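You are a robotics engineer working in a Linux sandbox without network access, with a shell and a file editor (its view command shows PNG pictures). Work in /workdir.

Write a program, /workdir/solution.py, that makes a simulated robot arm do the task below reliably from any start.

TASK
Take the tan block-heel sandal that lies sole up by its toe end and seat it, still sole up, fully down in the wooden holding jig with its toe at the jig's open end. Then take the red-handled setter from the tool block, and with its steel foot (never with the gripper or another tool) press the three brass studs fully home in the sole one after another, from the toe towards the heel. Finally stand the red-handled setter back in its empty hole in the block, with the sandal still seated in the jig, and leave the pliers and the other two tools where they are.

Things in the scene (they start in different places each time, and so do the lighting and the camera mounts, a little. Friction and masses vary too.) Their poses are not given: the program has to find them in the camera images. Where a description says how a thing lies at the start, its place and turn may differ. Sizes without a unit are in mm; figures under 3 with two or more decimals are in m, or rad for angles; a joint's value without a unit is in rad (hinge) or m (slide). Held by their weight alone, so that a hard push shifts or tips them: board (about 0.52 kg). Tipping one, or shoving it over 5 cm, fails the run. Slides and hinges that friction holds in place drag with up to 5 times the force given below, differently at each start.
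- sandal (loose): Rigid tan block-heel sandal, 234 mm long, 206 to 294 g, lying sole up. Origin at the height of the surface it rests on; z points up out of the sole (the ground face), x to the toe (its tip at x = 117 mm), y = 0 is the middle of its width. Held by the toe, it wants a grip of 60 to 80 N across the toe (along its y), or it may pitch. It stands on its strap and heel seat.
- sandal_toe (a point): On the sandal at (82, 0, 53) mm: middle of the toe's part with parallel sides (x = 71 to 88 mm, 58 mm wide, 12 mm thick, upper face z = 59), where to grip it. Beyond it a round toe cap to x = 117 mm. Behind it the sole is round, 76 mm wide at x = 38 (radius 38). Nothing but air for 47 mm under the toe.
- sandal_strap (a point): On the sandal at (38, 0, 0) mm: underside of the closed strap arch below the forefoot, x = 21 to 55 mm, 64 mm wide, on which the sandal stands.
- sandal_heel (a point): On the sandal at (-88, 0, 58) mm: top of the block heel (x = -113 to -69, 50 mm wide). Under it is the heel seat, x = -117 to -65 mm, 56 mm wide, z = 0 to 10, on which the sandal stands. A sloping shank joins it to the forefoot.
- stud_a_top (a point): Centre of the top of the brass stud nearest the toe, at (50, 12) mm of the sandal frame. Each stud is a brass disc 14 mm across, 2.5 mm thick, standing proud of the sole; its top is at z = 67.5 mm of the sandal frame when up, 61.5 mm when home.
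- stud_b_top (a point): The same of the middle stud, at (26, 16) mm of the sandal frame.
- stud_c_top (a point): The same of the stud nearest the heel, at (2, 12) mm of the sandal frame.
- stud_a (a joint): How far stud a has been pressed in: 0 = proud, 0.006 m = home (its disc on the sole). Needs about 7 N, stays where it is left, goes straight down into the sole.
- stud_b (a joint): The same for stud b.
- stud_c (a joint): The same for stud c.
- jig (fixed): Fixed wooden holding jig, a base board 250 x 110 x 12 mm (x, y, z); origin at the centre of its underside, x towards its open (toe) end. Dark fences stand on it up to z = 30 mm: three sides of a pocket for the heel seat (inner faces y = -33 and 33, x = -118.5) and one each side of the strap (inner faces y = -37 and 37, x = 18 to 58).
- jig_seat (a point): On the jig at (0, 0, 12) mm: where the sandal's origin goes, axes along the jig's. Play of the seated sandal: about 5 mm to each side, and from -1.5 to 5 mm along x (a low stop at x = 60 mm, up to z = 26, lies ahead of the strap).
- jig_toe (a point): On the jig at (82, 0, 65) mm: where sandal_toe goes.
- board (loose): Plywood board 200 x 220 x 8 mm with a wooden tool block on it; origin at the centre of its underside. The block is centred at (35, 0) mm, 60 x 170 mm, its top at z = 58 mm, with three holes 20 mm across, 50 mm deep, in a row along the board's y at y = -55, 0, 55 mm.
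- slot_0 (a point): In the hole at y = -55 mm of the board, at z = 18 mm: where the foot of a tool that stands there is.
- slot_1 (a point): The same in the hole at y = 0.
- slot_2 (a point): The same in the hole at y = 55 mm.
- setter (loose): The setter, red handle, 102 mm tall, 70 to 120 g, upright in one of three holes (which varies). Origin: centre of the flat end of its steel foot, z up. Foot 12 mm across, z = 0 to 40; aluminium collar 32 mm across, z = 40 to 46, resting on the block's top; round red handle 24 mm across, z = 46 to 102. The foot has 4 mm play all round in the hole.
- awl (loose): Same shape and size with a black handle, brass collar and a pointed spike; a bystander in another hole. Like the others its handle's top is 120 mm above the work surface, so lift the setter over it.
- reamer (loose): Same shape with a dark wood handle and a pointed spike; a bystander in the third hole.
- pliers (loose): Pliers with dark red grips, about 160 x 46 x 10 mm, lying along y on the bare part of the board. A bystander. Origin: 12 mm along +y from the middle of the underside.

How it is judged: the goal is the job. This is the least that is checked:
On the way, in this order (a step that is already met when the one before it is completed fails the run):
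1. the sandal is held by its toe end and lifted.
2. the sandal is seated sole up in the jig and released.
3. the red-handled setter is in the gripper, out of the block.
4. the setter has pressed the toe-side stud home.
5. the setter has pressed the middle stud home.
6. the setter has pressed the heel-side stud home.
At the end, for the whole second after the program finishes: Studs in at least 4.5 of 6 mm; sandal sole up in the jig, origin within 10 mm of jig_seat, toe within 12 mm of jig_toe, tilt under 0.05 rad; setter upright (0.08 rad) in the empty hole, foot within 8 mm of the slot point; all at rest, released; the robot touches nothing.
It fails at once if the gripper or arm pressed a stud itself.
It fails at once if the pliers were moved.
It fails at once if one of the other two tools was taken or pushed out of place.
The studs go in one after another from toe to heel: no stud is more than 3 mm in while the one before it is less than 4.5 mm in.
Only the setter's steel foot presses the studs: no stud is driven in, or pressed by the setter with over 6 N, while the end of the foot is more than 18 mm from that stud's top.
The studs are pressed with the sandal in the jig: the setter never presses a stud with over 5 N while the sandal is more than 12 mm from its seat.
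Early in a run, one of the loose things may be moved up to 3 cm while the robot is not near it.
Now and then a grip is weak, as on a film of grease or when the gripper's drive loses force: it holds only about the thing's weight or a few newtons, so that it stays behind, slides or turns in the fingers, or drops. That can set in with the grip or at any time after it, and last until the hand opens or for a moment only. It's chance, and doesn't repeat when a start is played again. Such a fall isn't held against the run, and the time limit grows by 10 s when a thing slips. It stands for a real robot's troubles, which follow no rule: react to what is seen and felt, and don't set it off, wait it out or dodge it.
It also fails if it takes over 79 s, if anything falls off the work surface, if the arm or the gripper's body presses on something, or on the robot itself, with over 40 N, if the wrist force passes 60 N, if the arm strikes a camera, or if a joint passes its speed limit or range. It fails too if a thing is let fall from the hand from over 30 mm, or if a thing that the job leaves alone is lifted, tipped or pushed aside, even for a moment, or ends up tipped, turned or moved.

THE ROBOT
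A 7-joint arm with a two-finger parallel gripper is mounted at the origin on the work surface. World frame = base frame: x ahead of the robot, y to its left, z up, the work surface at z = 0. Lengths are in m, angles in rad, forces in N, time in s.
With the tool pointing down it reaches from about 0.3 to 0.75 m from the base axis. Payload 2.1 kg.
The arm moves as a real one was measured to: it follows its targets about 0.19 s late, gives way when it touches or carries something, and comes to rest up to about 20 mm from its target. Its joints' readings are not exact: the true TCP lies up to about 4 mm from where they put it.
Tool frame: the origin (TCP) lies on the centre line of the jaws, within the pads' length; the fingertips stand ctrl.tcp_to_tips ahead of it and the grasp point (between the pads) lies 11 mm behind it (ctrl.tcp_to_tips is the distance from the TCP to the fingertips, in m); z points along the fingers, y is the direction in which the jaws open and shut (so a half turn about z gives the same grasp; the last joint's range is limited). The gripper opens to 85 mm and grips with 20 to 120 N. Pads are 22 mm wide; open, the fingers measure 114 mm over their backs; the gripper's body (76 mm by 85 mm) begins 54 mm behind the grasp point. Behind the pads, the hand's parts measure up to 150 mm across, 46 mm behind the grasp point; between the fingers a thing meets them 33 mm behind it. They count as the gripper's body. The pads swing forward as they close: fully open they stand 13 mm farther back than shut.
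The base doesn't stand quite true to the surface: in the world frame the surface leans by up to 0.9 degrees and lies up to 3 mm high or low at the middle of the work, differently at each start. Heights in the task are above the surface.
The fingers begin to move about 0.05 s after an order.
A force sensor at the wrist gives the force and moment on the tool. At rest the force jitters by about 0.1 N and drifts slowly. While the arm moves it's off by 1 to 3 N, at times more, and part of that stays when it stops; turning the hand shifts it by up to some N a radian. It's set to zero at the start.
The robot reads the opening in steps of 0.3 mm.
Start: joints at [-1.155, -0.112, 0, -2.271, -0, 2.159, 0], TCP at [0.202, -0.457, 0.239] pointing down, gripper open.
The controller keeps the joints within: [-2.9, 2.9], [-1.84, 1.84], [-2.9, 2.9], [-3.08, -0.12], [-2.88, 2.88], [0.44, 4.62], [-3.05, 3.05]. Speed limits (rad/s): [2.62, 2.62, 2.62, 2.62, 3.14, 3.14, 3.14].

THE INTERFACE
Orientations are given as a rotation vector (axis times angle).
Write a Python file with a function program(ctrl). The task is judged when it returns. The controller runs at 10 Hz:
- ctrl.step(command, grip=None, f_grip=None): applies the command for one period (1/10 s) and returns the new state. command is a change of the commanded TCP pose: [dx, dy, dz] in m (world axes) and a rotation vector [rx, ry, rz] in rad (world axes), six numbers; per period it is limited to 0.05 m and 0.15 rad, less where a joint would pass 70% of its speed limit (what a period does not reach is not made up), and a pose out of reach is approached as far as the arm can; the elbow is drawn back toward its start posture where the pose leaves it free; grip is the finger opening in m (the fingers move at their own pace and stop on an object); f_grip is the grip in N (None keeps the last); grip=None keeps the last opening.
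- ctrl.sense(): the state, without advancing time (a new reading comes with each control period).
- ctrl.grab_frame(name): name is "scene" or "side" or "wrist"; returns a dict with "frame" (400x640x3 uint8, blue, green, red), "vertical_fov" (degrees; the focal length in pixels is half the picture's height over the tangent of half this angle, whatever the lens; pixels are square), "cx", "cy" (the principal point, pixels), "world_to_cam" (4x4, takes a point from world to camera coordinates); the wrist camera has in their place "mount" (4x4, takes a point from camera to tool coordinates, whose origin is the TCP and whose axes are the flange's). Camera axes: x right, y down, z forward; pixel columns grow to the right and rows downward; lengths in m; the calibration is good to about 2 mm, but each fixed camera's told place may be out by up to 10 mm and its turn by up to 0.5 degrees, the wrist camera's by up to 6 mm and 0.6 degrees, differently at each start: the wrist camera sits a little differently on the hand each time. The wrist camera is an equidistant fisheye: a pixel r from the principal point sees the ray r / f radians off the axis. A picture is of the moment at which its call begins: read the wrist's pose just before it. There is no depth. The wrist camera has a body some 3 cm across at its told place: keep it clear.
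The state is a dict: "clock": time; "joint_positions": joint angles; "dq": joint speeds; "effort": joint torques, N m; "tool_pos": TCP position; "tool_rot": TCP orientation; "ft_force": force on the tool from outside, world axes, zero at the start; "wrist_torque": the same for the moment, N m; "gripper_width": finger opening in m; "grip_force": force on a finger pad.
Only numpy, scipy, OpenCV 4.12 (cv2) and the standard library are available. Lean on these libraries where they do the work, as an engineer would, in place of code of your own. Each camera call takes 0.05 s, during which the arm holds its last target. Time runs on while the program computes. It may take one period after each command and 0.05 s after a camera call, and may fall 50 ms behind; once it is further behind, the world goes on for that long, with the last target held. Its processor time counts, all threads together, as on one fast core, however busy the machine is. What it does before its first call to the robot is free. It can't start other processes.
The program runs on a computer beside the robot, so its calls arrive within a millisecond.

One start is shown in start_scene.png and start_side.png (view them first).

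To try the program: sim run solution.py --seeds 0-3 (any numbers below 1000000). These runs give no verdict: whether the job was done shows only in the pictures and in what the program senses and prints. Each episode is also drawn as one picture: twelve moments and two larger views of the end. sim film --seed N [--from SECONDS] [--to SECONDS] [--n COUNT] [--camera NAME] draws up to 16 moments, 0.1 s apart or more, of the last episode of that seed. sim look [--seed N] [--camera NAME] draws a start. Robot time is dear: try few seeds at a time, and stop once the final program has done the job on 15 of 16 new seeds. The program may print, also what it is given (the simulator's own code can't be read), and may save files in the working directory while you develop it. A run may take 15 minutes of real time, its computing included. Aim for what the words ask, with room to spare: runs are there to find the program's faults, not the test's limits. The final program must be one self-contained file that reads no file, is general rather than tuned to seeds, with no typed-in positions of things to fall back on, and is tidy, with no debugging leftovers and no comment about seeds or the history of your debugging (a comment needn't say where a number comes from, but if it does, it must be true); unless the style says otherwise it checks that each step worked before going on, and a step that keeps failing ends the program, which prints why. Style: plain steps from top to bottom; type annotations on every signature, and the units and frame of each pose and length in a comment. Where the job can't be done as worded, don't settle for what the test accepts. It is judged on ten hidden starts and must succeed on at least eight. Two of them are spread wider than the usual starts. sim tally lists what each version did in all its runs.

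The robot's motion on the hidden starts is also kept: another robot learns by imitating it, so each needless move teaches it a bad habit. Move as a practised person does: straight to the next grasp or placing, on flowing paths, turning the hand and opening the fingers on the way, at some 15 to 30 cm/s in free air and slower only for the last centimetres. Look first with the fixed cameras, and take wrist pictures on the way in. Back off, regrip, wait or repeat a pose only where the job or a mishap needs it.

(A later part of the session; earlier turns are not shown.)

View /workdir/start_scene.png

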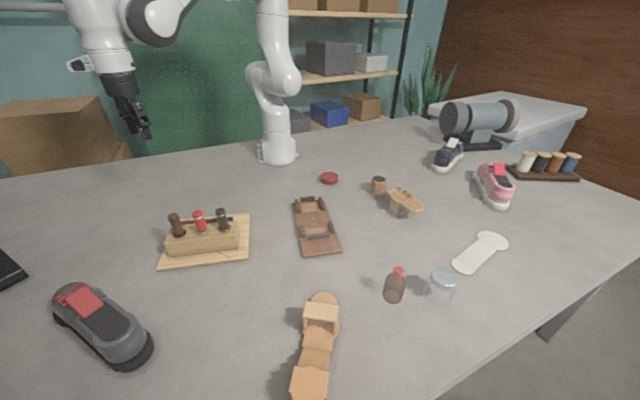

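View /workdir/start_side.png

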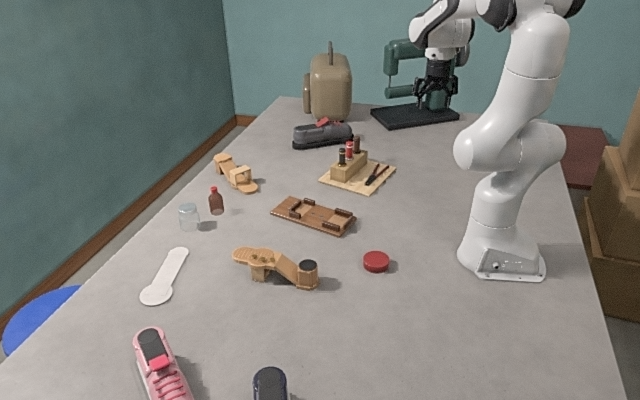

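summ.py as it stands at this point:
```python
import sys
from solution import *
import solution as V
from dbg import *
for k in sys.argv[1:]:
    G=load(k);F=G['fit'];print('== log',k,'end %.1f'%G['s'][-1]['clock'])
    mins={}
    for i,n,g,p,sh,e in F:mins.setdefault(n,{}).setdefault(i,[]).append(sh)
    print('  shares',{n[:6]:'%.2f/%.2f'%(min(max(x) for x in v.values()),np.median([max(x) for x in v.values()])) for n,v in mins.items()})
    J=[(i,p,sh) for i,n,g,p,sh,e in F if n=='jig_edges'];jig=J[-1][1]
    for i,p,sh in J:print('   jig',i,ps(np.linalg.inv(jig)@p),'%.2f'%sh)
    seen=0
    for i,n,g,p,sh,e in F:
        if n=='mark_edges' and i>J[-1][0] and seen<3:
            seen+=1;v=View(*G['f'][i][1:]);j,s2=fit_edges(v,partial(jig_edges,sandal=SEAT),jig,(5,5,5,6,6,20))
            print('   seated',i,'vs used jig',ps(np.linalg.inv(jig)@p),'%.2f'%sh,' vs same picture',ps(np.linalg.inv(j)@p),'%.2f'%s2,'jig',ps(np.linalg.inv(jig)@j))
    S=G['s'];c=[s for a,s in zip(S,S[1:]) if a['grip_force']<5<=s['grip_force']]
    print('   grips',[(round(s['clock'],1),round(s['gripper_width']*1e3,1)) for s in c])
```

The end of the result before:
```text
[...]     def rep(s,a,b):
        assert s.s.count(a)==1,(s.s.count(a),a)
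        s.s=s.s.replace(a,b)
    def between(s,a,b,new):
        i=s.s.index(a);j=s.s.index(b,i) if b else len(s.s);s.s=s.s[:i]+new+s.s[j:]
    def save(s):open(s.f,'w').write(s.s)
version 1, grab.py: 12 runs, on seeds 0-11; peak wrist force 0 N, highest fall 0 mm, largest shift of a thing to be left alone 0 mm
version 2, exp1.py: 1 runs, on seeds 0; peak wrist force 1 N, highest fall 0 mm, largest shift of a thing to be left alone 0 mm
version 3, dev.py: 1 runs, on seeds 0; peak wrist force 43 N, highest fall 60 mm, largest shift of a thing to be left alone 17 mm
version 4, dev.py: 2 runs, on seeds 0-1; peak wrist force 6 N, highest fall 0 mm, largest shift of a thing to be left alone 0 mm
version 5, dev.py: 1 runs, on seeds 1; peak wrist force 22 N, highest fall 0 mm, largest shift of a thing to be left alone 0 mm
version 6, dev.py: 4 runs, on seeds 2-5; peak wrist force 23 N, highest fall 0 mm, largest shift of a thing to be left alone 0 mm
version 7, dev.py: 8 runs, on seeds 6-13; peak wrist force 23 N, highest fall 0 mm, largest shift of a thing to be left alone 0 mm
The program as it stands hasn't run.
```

```bash
cd /workdir && python3 show.py 10 sf 0 14; python3 summ.py 10; ls pics | head -60
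```

```text
 0.41    201.1 -455.5  235.4 |e  -0   0  -0   0   0  -0 |F   0.0  -0.0   0.2 |M -0.01 -0.00 -0.00 |85.0 0
 0.51    201.2 -454.7  234.7 |e  -0   0  -1   2   1  -0 |F  -0.9  -0.5   1.0 |M -0.05  0.02  0.00 |85.0 0
 0.61    203.6 -449.6  232.4 |e  -0   1  -3   6   4   1 |F  -1.0  -0.4  -0.1 |M -0.09  0.05 -0.00 |85.0 0
 0.71    210.4 -439.2  230.3 |e   1   2  -4   8   6   6 |F   0.2  -0.6  -0.5 |M -0.08  0.04  0.02 |85.0 0
 0.81    221.2 -423.9  229.5 |e   2   2  -3   6   5   6 |F  -1.2  -0.6  -1.0 |M -0.06  0.01  0.01 |85.0 0
 0.91    233.5 -404.0  229.4 |e   2   1  -1   5   3   3 |F   0.2  -0.2  -0.4 |M -0.03 -0.00  0.02 |85.0 0
 1.01    245.9 -381.4  228.7 |e   1   1   1   3   3   2 |F   0.4  -1.0  -1.8 |M -0.00  0.00  0.01 |85.0 0
 1.11    258.8 -357.8  226.9 |e  -1   0   2   0   3   2 |F  -0.0  -0.3   0.1 |M -0.00  0.01 -0.00 |85.0 0
 1.21    273.0 -333.6  224.3 |e  -1   0   1  -1   2   2 |F  -0.2   0.3  -1.0 |M  0.02  0.00  0.00 |85.0 0
 1.31    287.3 -309.3  221.5 |e  -1   1   1  -2   2   2 |F   1.0  -0.3   1.2 |M  0.03 -0.02  0.01 |85.0 0
 1.41    301.0 -285.7  219.0 |e  -1   0   1  -3   2   2 |F  -0.8  -1.3   0.4 |M  0.03 -0.02  0.01 |85.0 0
 1.51    314.7 -262.5  216.5 |e  -2  -0   1  -4   2   1 |F   1.1  -0.7  -0.2 |M  0.02  0.02 -0.00 |85.0 0
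 1.61    328.6 -239.2  213.9 |e  -2  -1   1  -5   1   0 |F  -0.4  -0.7   0.6 |M  0.02  0.02  0.01 |85.0 0
 1.71    342.9 -215.5  211.3 |e  -3  -1   1  -5   1  -0 |F  -0.5  -0.1   0.6 |M  0.03  0.01 -0.00 |85.0 0
 1.81    356.8 -191.8  209.2 |e  -3  -1   1  -7  -0  -0 |F   0.4  -0.5  -0.1 |M  0.05 -0.01  0.02 |85.0 0
 1.91    370.3 -168.3  207.4 |e  -4  -2   2  -9  -3  -0 |F   0.2   0.4  -0.5 |M  0.05  0.01  0.02 |85.0 0
 2.01    383.6 -145.2  204.0 |e  -5  -3   1  -9  -3  -0 |F  -0.5  -0.2  -0.7 |M  0.05  0.05  0.01 |85.0 0
 2.11    398.7 -122.3  200.9 |e  -4  -4   0  -7  -2  -0 |F   0.4  -0.3  -1.2 |M  0.04  0.02  0.02 |85.0 0
 2.21    415.0  -98.6  198.3 |e  -2  -4   0  -2  -2  -1 |F   0.9  -1.3   0.5 |M  0.02  0.02  0.01 |85.0 0
 2.31    430.8  -73.4  195.6 |e  -1  -3  -0   5  -3  -3 |F   0.4  -1.3  -0.9 |M  0.02  0.01  0.02 |85.0 0
 2.41    445.4  -47.6  192.9 |e  -0  -1  -0  11  -2  -4 |F   0.2  -0.2  -0.2 |M  0.06  0.01  0.01 |85.0 0
 2.51    458.9  -25.2  190.5 |e  -1  -2  -0   3   3  -0 |F  -0.3  -0.2   0.6 |M  0.03  0.04  0.02 |85.0 0
 2.66    479.9    7.8  187.2 |e   2   0  -1  -3   4   5 |F   0.8   0.9  -1.8 |M  0.11 -0.01  0.02 |85.0 0
 2.76    491.5   27.3  184.6 |e  -1  -4  -1   3   4  -5 |F  -0.1  -0.5  -2.1 |M -0.01  0.01  0.00 |85.0 0
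 2.91    507.9   61.8  181.2 |e   1  -1  -1   3   2   4 |F   0.7   0.6   0.0 |M  0.06 -0.02  0.02 |85.0 0
 3.01    515.1   85.7  179.1 |e   1  -3  -2   3   1  -1 |F   1.2  -0.4  -0.5 |M -0.01 -0.01  0.02 |85.0 0
 3.16    519.1  125.3  177.3 |e   1   3  -3   5   0   4 |F  -1.0  -0.8  -0.6 |M  0.11  0.02  0.01 |85.0 0
 3.26    517.9  148.2  177.5 |e   1  -2  -2   4   2  -3 |F  -0.1  -0.6   0.1 |M  0.01  0.05  0.02 |85.0 0
 3.36    516.8  173.4  178.9 |e   2  -5  -1  -0  -0  -1 |F   0.6  -2.1  -1.8 |M -0.02  0.02  0.02 |85.0 0
 3.51    513.2  218.1  180.5 |e   1   4   1  -1  -3   6 |F  -1.0  -0.4  -0.1 |M  0.17  0.06  0.02 |85.0 0
 3.61    510.1  241.4  180.3 |e   0   0   0   0  -2  -3 |F  -0.2  -1.2  -0.2 |M  0.04  0.09  0.02 |85.0 0
 3.71    509.1  263.9  180.0 |e   1  -4   0  -1  -1  -1 |F   0.3  -1.5   1.8 |M -0.02  0.06  0.02 |85.0 0
 3.86    508.4  302.9  177.9 |e   1   4   0   2  -2   7 |F  -0.1  -1.0   1.2 |M  0.15  0.06  0.02 |85.0 0
 3.96    507.5  322.1  173.0 |e  -0   2   0   6   0  -2 |F   0.1   0.4   0.8 |M  0.14  0.06  0.02 |85.0 0
 4.06    507.9  333.2  164.1 |e  -0  -2   0   0   2  -3 |F   0.2   0.1   0.3 |M  0.08  0.08  0.02 |85.0 0
 4.21    510.4  341.9  144.0 |e   1  -3  -3  -3   3  -2 |F  -0.1   0.7  -0.2 |M  0.09  0.05  0.02 |85.0 0
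 4.31    511.3  343.7  130.4 |e   0  -1  -1  -2   4  -4 |F  -0.8   0.2   0.7 |M  0.06  0.06  0.02 |85.0 0
 4.41    513.1  342.9  116.1 |e   1   1   2  -2   1  -4 |F  -0.1  -0.7   0.7 |M  0.05  0.04  0.02 |85.0 0
 4.56    513.5  339.4   93.1 |e   0   1  -1  -5   1  -3 |F   0.2  -1.6  -0.2 |M  0.02  0.07  0.03 |85.0 0
 4.66    513.1  338.4   81.3 |e  -0   1   0  -4   4  -5 |F  -0.1  -1.5  -0.0 |M  0.03  0.08  0.03 |85.0 0
 4.76    513.8  338.2   71.7 |e   1   0   1  -2   1  -5 |F   0.1  -0.4  -0.2 |M  0.04  0.04  0.02 |85.0 0
 4.91    513.5  338.5   59.7 |e   1   0  -0  -3  -1  -3 |F   0.0  -0.7  -0.6 |M  0.06  0.06  0.03 |85.0 0
 5.01    512.8  338.9   54.3 |e   1   0  -0  -4  -1  -1 |F  -0.2  -1.3  -0.0 |M  0.05  0.08  0.03 |85.0 0
 5.11    513.1  339.0   50.4 |e   1   0   1  -5  -4   0 |F  -0.0  -1.1  -0.6 |M  0.05  0.07  0.01 |85.0 0
 5.21    513.8  338.7   47.7 |e   2  -0   1  -6  -6   1 |F  -0.4  -0.6  -0.3 |M  0.06  0.06  0.01 |85.0 0
 5.31    513.3  338.6   46.0 |e   1  -1   1  -5  -4  -2 |F   0.5  -0.9  -0.2 |M  0.05  0.07  0.03 |85.0 0
 5.41    512.0  339.1   45.5 |e   0  -0   0  -0   2  -4 |F   0.4  -0.5  -0.2 |M  0.04  0.09  0.03 |79.5 0
 5.51    511.8  338.7   44.9 |e   0  -1  -0  -0   4  -2 |F   0.4  -0.4   0.1 |M  0.04  0.08  0.02 |65.9 0
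 5.61    513.4  338.4   45.3 |e   2  -1   0  -3  -3  -1 |F  -0.5  -0.2   0.5 |M  0.29  0.29 -0.14 |56.2 82
 5.76    513.4  338.7   45.4 |e   2  -1   0  -7  -6  -1 |F  -0.1  -2.1   1.0 |M -0.31  0.06  0.10 |56.2 82
 5.86    512.9  339.5   46.0 |e   1   0  -0  -2  -2   0 |F   0.9  -1.4  -1.7 |M -0.18 -0.03  0.16 |56.2 83
 5.96    512.3  340.0   49.6 |e   0   1  -3   6   4   1 |F   0.4  -0.4  -3.7 |M  0.10 -0.19  0.02 |56.2 83
 6.06    512.7  339.4   58.8 |e   1   0  -6   6   4   1 |F  -0.5  -0.7  -2.4 |M  0.08 -0.19  0.01 |56.2 83
 6.21    513.6  338.5   78.3 |e   2  -1  -3   3  -2   1 |F  -0.4  -0.8  -2.4 |M  0.08 -0.20  0.00 |56.2 83
 6.31    512.7  337.5   87.8 |e   1  -0  -3   4  -3   2 |F   0.3  -0.4  -2.6 |M  0.20 -0.14 -0.00 |56.2 83
 6.41    512.3  331.4   92.2 |e  -1   0  -2   4  -2   5 |F  -0.3   0.3  -1.9 |M  0.22 -0.10 -0.00 |56.2 83
 6.56    516.6  310.3   93.1 |e  -0  -4  -1  -1  -2   6 |F  -0.6  -0.9  -2.5 |M  0.11 -0.17  0.02 |56.2 83
 6.66    520.1  293.8   93.0 |e  -1   1  -1  -1  -2  -3 |F   0.9  -0.3  -3.4 |M  0.25 -0.16 -0.00 |56.2 83
 6.76    524.0  271.9   93.1 |e  -2   5  -1   1   1   1 |F  -0.7   0.1  -2.6 |M  0.28 -0.14  0.00 |56.2 83
 6.91    533.1  228.0   94.3 |e   0  -4  -0   0   4   5 |F   0.2  -1.9  -1.8 |M -0.01 -0.22  0.04 |56.2 83
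 7.01    538.4  203.1   95.3 |e  -0  -1   1  -1   2  -8 |F   0.2  -0.8  -2.7 |M  0.12 -0.19  0.00 |56.2 83
 7.11    542.5  179.7   95.5 |e  -2   3   1  -0   2  -1 |F   0.1  -0.2  -3.4 |M  0.20 -0.16  0.02 |56.2 83
 7.26    549.8  141.5   94.8 |e  -1  -1   0   2   3   6 |F   1.6  -4.1  -2.7 |M  0.02 -0.20  0.03 |56.2 83
 7.36    554.0  121.1   94.5 |e  -2   2  -0   1   2  -7 |F   0.4  -2.2  -2.1 |M  0.07 -0.19  0.01 |56.2 83
 7.46    557.3  105.5   94.4 |e  -2   4  -0  -2   2  -3 |F   0.9  -0.8  -2.9 |M  0.08 -0.18  0.05 |56.2 83
 7.61    559.9   89.9   94.2 |e  -2   1  -0  -4   2   6 |F   0.5  -1.5  -2.1 |M  0.05 -0.19  0.02 |56.2 83
 7.71    560.7   86.3   94.1 |e  -2   0   1  -3   1   2 |F   0.7  -1.7  -1.9 |M  0.10 -0.15  0.04 |56.2 83
 7.86    561.7   86.7   91.6 |e  -0   0   1   1  -1  -2 |F   0.4  -1.0  -1.8 |M  0.19 -0.17  0.01 |56.2 83
 7.96 Y  561.7   87.0   88.2 |e   1  -0   1   1  -1  -1 |F   0.2  -1.4  -1.8 |M  0.16 -0.16  0.02 |56.2 83
 8.06 Y  561.4   87.4   83.6 |e   0  -0   1   2   0  -1 |F   0.2  -0.8  -2.4 |M  0.17 -0.15  0.02 |56.2 83
 8.16 Y  561.3   87.8   78.5 |e   0   0   1   2   1  -1 |F   0.3   0.2  -1.9 |M  0.16 -0.15  0.03 |56.2 83
 8.26 Y  561.2   87.9   73.3 |e   0   0   1   2   1  -0 |F   0.3  -0.5  -1.5 |M  0.17 -0.15  0.03 |56.2 83
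 8.36 Y  561.3   87.9   68.3 |e   0   0   1   1   1  -0 |F   0.8   0.1  -0.5 |M  0.20 -0.10 -0.02 |56.2 83
 8.46 Y  561.7   88.4   64.5 |e   1   1   2   2  -1   1 |F   1.5   0.5   0.5 |M  0.20  0.01 -0.09 |56.2 83
 8.56 Y  561.9   89.0   61.7 |e   1   1   4   2  -2   2 |F   1.7   0.5   1.7 |M  0.11  0.06 -0.03 |56.2 83
 8.66 Y  562.0   89.4   59.3 |e   1   2   7   1  -2   3 |F   2.4   1.0   3.5 |M  0.18  0.04 -0.08 |56.2 83
 8.76    561.8   89.5   56.6 |e   1   2  -3   1  -2   3 |F  -0.1  -0.6  -0.4 |M  0.04  0.08  0.00 |62.0 0
 8.86    561.5   87.8   55.8 |e   1   0  -3  -0  -0   1 |F   0.1  -0.8  -0.8 |M  0.01  0.08  0.02 |75.9 0
 8.96    562.9   86.7   58.9 |e   2  -1  -0  -1  -5  -1 |F   0.0  -1.0  -0.2 |M  0.01  0.03  0.01 |85.0 0
 9.06    562.8   86.5   63.2 |e   2  -1   4  -1  -4  -2 |F   0.8  -1.1  -0.4 |M  0.04  0.08  0.03 |85.0 0
 9.16    561.6   86.5   68.0 |e   1  -1   5   0  -0  -4 |F   0.6  -0.6  -0.1 |M  0.04  0.06  0.01 |85.0 0
 9.26    561.1   86.6   75.5 |e   0  -1   4   2   1  -3 |F   0.4  -1.5  -1.0 |M  0.04  0.05  0.03 |85.0 0
 9.36    560.7   86.4   87.9 |e  -0  -1   2   3   1  -2 |F   0.3  -1.3  -0.9 |M  0.04  0.06  0.03 |85.0 0
 9.46    560.6   86.0  106.4 |e  -0  -2   0   1   2  -3 |F   0.3  -2.0  -1.7 |M  0.05  0.08  0.03 |85.0 0
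 9.56    561.4   85.7  129.2 |e   0  -2   0   1   0  -5 |F  -0.4  -0.1  -0.3 |M  0.06  0.06  0.02 |85.0 0
 9.66    562.6   83.7  151.6 |e   1  -1   0   3  -3  -4 |F   0.8   0.6   1.0 |M  0.07  0.06  0.03 |85.0 0
 9.76    563.9   77.4  169.6 |e   0  -2   0   2  -5  -4 |F   0.2  -0.7   1.2 |M  0.06  0.08  0.03 |85.0 0
 9.91    567.6   63.1  185.3 |e   1  -7  -2   1  -4 -29 |F   1.1  -2.0   0.5 |M -0.07  0.03  0.01 |85.0 0
10.01    568.7   59.8  190.0 |e   1  -6  -6  -0  -1 -12 |F  -0.3  -1.2  -0.7 |M -0.02  0.04  0.01 |85.0 0
10.11    568.5   63.5  195.3 |e  -0  -0  -5  -0   2   6 |F  -0.3  -1.7   0.1 |M  0.05  0.05  0.03 |85.0 0
10.21    569.1   67.4  199.2 |e   0   4  -0   0  -2  10 |F  -0.1   0.1   0.7 |M  0.09  0.07  0.02 |85.0 0
10.31    568.4   67.2  198.0 |e  -0   4   3   0  -1  10 |F   0.3  -0.9   0.3 |M  0.03  0.04  0.03 |85.0 0
10.41    567.0   66.2  194.3 |e  -2   3   5  -1   4   8 |F   0.8  -1.1  -0.6 |M  0.03  0.06  0.01 |85.0 0
10.51    566.9   66.2  191.9 |e  -2   3   4  -1   4   8 |F   0.5  -1.3  -0.4 |M  0.04  0.04  0.02 |85.0 0
10.61    567.3   67.4  190.5 |e  -1   3   3  -0   1  11 |F   0.8  -1.9  -0.2 |M -0.05  0.02  0.02 |85.0 0
10.71    566.4   73.0  188.8 |e  -0   2   1  -2   2  10 |F   0.4  -2.2  -0.1 |M -0.00  0.05  0.04 |85.0 0
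10.81    564.3   81.0  187.9 |e   0   0  -0  -4   5  -3 |F   0.5  -0.7   0.7 |M  0.08  0.09  0.03 |85.0 0
10.91    562.9   85.6  188.1 |e   1  -2   0  -3   5  -8 |F   0.0   0.1  -0.2 |M  0.06  0.08  0.01 |85.0 0
11.12    562.2   86.5  188.7 |e   0  -2   1  -2   0   8 |F   0.3  -1.1   0.1 |M -0.01  0.09  0.01 |85.0 0
11.27    560.7   88.2  187.6 |e  -2  -0   1   7  -4   6 |F   0.2  -1.2   0.5 |M  0.02  0.07  0.02 |85.0 0
11.37    559.0   88.4  184.9 |e  -4   1   2  20 -12   3 |F  -0.5  -1.5   1.0 |M  0.04  0.09  0.01 |85.0 0
11.47    560.3   88.5  178.0 |e  -3   2   3  14 -10   3 |F   1.1  -0.4   0.9 |M  0.06  0.05  0.03 |85.0 0
11.62    561.8   89.7  156.5 |e  -1   3  -3  -4   5   2 |F   0.8  -1.5  -0.2 |M  0.11  0.03  0.03 |85.0 0
11.72    562.8   89.8  142.1 |e  -0   3  -1  -3   8   1 |F  -0.1  -0.4   0.1 |M  0.14 -0.02  0.02 |85.0 0
11.82    564.2   88.2  128.0 |e   1   1   2  -1   2  -2 |F   1.0  -0.4  -0.2 |M  0.10 -0.04  0.02 |85.0 0
11.97    563.3   85.8  105.8 |e   0  -1   0   0   4  -3 |F   1.4  -1.4  -0.3 |M  0.08  0.00  0.02 |85.0 0
12.07    562.7   86.0   93.7 |e  -0  -1   2   0   7  -1 |F   0.3   0.1  -0.5 |M  0.08 -0.00  0.01 |85.0 0
12.17    563.5   87.2   82.9 |e   0   0   3   1   3  -0 |F   1.0  -1.5   0.6 |M  0.11 -0.03  0.01 |85.0 0
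12.32    563.2   88.2   68.6 |e   0   1  -0   1   1  -1 |F   0.5  -1.7  -0.8 |M  0.12 -0.01  0.01 |85.0 0
12.42    562.6   88.3   62.5 |e   0   1  -0   1   3  -1 |F   0.5  -1.3   0.1 |M  0.11 -0.00  0.02 |85.0 0
12.52    562.8   88.5   58.5 |e   1   0   1   2   2  -1 |F   0.2  -1.1   0.1 |M  0.10 -0.02  0.01 |85.0 0
12.62    563.1   88.9   55.6 |e   1   0   1   2  -0  -0 |F   0.5  -1.0  -0.1 |M  0.11 -0.01  0.02 |85.0 0
12.72    562.7   89.1   53.7 |e   1   0   1   2   0   0 |F   0.6  -0.8   0.1 |M  0.11 -0.00  0.01 |85.0 0
12.82    562.2   89.0   52.9 |e   0   0   1   2   2   0 |F   0.6  -1.0   0.2 |M  0.10  0.02  0.02 |79.5 0
12.92    562.2   88.8   52.9 |e   0   0   1   1   2   0 |F   0.8  -1.0   0.5 |M  0.10 -0.01  0.03 |65.9 0
13.02    562.8   89.1   53.6 |e   1   0   1   1  -1   1 |F  -0.2  -1.5   0.4 |M -0.09  0.14  0.07 |56.2 82
13.17    562.8   89.1   53.6 |e   1   0   1   1  -1   1 |F   0.4  -0.7   0.9 |M  0.09  0.06  0.02 |56.2 82
13.27    562.9   89.1   53.9 |e   1   0   0   1  -1   1 |F   0.5  -0.8  -1.7 |M  0.11 -0.00  0.02 |56.2 83
13.37    562.7   88.8   57.0 |e   1   0  -3  -0  -0   1 |F   0.0  -0.7  -3.4 |M  0.33 -0.26  0.02 |56.2 83
13.47    562.8   88.4   65.8 |e   1  -0  -7  -1  -1  -0 |F   0.9  -2.0  -2.4 |M  0.29 -0.24  0.01 |56.0 83
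13.62    564.1   88.3   83.9 |e   2  -0  -4  -0  -8  -3 |F  -0.0  -1.0  -1.4 |M  0.21 -0.17  0.02 |56.0 83
13.72    564.3   90.0   91.8 |e   2   2  -3  -1  -5  -2 |F   0.7  -0.4  -1.0 |M  0.25 -0.20  0.02 |56.0 83
13.82    563.7   91.5   94.8 |e   1   4  -1  -7   8  -0 |F   0.6  -0.9  -1.8 |M  0.30 -0.19  0.02 |56.0 83
13.97    561.0   87.5   93.7 |e  -2  -0  -2  -2   4  -1 |F  -0.5  -1.4  -2.5 |M  0.14 -0.09  0.02 |56.0 83
2  0.00 finger_e [3.4 2.3 2.7 | -0.000 0.000 -0.002] 1.00 hand [-496.7 -4.0 237.0 | -0.008 0.003 -1.153]
3  2.51 jig_edge [495.6 37.9 -2.1 | -0.001 0.004 0.616] 0.98 hand [8.3 -72.1 192.7 | -0.007 -0.003 -1.042]
4  2.76 jig_edge [496.1 38.8 -1.9 | -0.001 0.006 0.617] 0.91 hand [1.5 -12.0 186.5 | -0.006 -0.005 -0.956]
5  3.01 jig_edge [496.4 39.3 -1.5 | 0.002 0.007 0.615] 0.92 hand [-6.7 50.0 180.5 | -0.001 -0.008 -0.859]
6  3.36 sandal_e [428.5 344.4 -2.0 | -0.000 -0.001 0.166] 0.87 hand [-106.8 -160.3 180.8 | 0.000 0.001 -0.277]
7  3.71 sandal_e [435.0 324.1 -1.2 | -0.001 -0.003 0.170] 0.99 hand [-73.1 -61.9 181.0 | 0.000 0.002 -0.149]
8  4.06 sandal_e [434.5 323.7 -0.5 | -0.003 -0.005 0.175] 1.00 hand [-73.8 -0.1 164.7 | -0.003 0.006 -0.044]
9  4.41 sandal_e [433.7 324.5 -0.1 | -0.004 -0.006 0.175] 1.00 hand [-81.5 4.7 116.1 | -0.000 0.004 -0.009]
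10  4.76 sandal_e [433.3 325.2 -0.3 | -0.004 -0.006 0.175] 0.98 hand [-81.8 -1.1 71.8 | 0.001 0.003 -0.006]
11  5.61 sandal_e [434.1 324.6 -0.1 | -0.006 -0.007 0.165] 0.93 hand [-80.8 -0.4 44.7 | 0.001 -0.001 0.009]
12  6.06 sandal_e [434.3 326.0 12.0 | 0.003 -0.024 0.168] 0.95 hand [-79.7 -0.3 46.5 | 0.000 0.020 0.008]
13  6.41 sandal_e [434.6 316.4 44.7 | -0.002 -0.030 0.186] 0.91 hand [-79.4 -0.3 47.0 | -0.001 0.023 0.008]
14  6.76 sandal_e [447.8 247.9 47.2 | -0.009 -0.009 0.296] 0.91 hand [-79.3 -0.2 47.0 | -0.001 0.023 0.007]
15  7.11 mark_edg [469.9 143.8 52.6 | -0.007 0.001 0.452] 0.98 hand [-79.9 -0.3 44.9 | -0.001 0.024 0.008]
16  7.46 mark_edg [489.7 60.5 51.6 | -0.003 0.006 0.584] 1.00 hand [-79.9 -0.3 45.0 | -0.001 0.022 0.008]
16  7.46 jig_edge [494.2 39.9 -2.1 | -0.001 0.004 0.616] 1.00 hand [-86.2 19.1 99.0 | -0.001 0.024 -0.025]
17  7.71 mark_edg [494.6 38.9 51.6 | -0.003 0.009 0.617] 1.00 hand [-80.1 -0.4 44.8 | -0.001 0.020 0.008]
17  7.71 jig_edge [494.2 39.8 -2.1 | -0.001 0.004 0.617] 1.00 hand [-78.3 -1.4 98.5 | 0.000 0.025 0.008]
18  9.76 mark_edg [495.6 39.3 15.1 | -0.002 0.073 0.621] 1.00 hand [-74.9 -4.9 156.0 | -0.001 -0.053 -0.053]
19 10.91 sandal_e [495.3 37.4 14.7 | -0.017 0.098 0.620] 0.82 hand [-81.8 1.2 173.9 | -0.018 -0.091 -0.014]
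19 10.91 sandal_e [495.3 37.4 14.8 | -0.017 0.099 0.620] 0.82 hand [-81.8 1.2 173.9 | -0.018 -0.092 -0.014]
19 10.91 sandal_e [495.3 37.3 14.9 | -0.018 0.099 0.620] 0.82 hand [-81.9 1.2 173.8 | -0.018 -0.093 -0.014]
19 10.91 sandal_e [495.3 37.4 14.8 | -0.017 0.099 0.620] 0.82 hand [-81.8 1.2 173.9 | -0.018 -0.092 -0.014]
19 10.91 sandal_e [495.3 37.4 14.7 | -0.017 0.098 0.620] 0.82 hand [-81.8 1.2 173.9 | -0.018 -0.092 -0.014]
19 10.91 sandal_e [495.3 37.4 14.8 | -0.017 0.099 0.620] 0.82 hand [-81.8 1.2 173.9 | -0.018 -0.092 -0.014]
19 10.91 sandal_e [495.3 37.3 14.9 | -0.018 0.099 0.620] 0.82 hand [-81.9 1.3 173.8 | -0.018 -0.093 -0.014]
19 10.91 sandal_e [495.3 37.4 14.8 | -0.017 0.099 0.620] 0.82 hand [-81.8 1.2 173.8 | -0.018 -0.092 -0.014]
19 10.91 sandal_e [495.3 37.4 14.7 | -0.017 0.098 0.620] 0.82 hand [-81.8 1.2 173.9 | -0.018 -0.091 -0.014]
19 10.91 sandal_e [495.3 37.4 14.8 | -0.017 0.099 0.620] 0.82 hand [-81.8 1.2 173.9 | -0.018 -0.092 -0.014]
19 10.91 sandal_e [495.3 37.3 14.9 | -0.018 0.099 0.620] 0.82 hand [-81.9 1.2 173.8 | -0.018 -0.093 -0.014]
19 10.91 sandal_e [495.3 37.4 14.8 | -0.017 0.099 0.620] 0.82 hand [-81.8 1.2 173.9 | -0.018 -0.092 -0.014]
19 10.91 jig_edge [496.9 39.1 -1.9 | -0.001 0.004 0.616] 1.00 hand [-79.4 0.7 190.6 | -0.002 0.003 -0.010]
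20 11.12 sandal_e [495.3 37.4 14.8 | -0.018 0.099 0.620] 0.82 hand [-82.8 0.2 174.0 | -0.017 -0.098 0.008]
21 11.47 sandal_e [495.2 37.1 15.1 | -0.018 0.099 0.621] 0.80 hand [-69.7 1.9 169.0 | -0.006 -0.020 0.001]
22 11.82 sandal_e [494.6 38.0 15.8 | -0.018 0.102 0.621] 0.78 hand [-74.1 -1.6 120.3 | -0.001 -0.000 -0.004]
22 11.82 sandal_e [498.8 42.7 12.3 | -0.001 0.001 0.610] 0.53 hand [-67.7 -3.0 123.0 | 0.018 0.100 0.010]
23 12.17 sandal_e [494.2 39.0 15.5 | -0.018 0.100 0.623] 0.81 hand [-77.1 -2.2 75.5 | -0.003 0.001 -0.003]
24 13.02 sandal_e [494.5 39.6 15.7 | -0.012 0.100 0.618] 0.88 hand [-80.2 -0.5 46.1 | 0.006 -0.001 0.005]
25 13.47 mark_edg [494.3 38.9 28.4 | -0.014 0.093 0.616] 1.00 hand [-80.4 -0.5 45.7 | 0.006 0.007 0.005]
25 13.47 jig_edge [495.6 40.9 -1.9 | -0.001 0.004 0.617] 0.96 hand [-75.1 -2.0 75.6 | 0.019 0.096 0.006]
26 13.82 mark_edg [496.6 43.5 53.0 | -0.006 0.040 0.616] 0.98 hand [-80.5 -0.5 45.5 | 0.006 0.005 0.005]
26 13.82 jig_edge [495.8 40.7 -1.9 | -0.001 0.004 0.617] 1.00 hand [-80.3 0.6 100.4 | 0.011 0.041 0.005]
== log 10 end 32.0
  shares {'finger': '1.00/1.00', 'jig_ed': '0.91/0.99', 'sandal': '0.78/0.91', 'mark_e': '0.98/1.00', 'board_': '0.87/0.93', 'setter': '0.00/0.85'}
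   jig 3 [-1.8 -2.2 -0.2 | 0.000 -0.000 -0.001] 0.98
   jig 4 [-0.8 -1.7 0.0 | 0.001 0.002 0.000] 0.91
   jig 5 [-0.3 -1.5 0.4 | 0.003 0.003 -0.001] 0.92
   jig 16 [-1.8 0.3 -0.2 | 0.000 -0.000 -0.001] 1.00
   jig 17 [-1.8 0.2 -0.2 | 0.000 -0.001 0.000] 1.00
   jig 19 [-0.0 -1.9 -0.0 | 0.000 0.000 -0.001] 1.00
   jig 25 [-0.0 0.3 0.0 | -0.000 -0.000 0.000] 0.96
   jig 26 [-0.0 0.0 -0.0 | -0.000 0.000 -0.000] 1.00
   seated 27 vs used jig [1.9 -1.0 12.2 | -0.000 -0.012 -0.006] 1.00  vs same picture [1.7 0.3 12.3 | 0.000 -0.015 -0.004] 1.00 jig [0.2 -1.2 -0.1 | -0.000 0.002 -0.001]
   seated 38 vs used jig [0.5 -1.6 13.4 | -0.000 -0.011 -0.013] 1.00  vs same picture [1.8 -0.0 14.1 | -0.000 -0.015 -0.010] 0.98 jig [-1.4 -1.5 -0.7 | 0.000 0.004 -0.003]
   seated 39 vs used jig [0.4 -1.3 14.7 | -0.000 -0.008 -0.004] 1.00  vs same picture [1.7 -0.2 14.7 | -0.001 -0.012 -0.004] 1.00 jig [-1.3 -1.1 0.0 | 0.001 0.004 -0.000]
   grips [(5.6, 56.2), (13.0, 56.2), (19.3, 21.9)]
all_scene.png
all_side.png
all_wrist.png
film_13_0.png
film_14_0.png
film_16_0.png
film_16_1.png
film_17_1.png
film_21_2.png
film_21_3.png
film_21_4.png
film_21_5.png
film_29_10.png
film_29_11.png
film_29_12.png
film_29_13.png
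film_29_6.png
film_29_7.png
film_29_8.png
film_29_9.png
part_0_1.png
w.png
z.png
```

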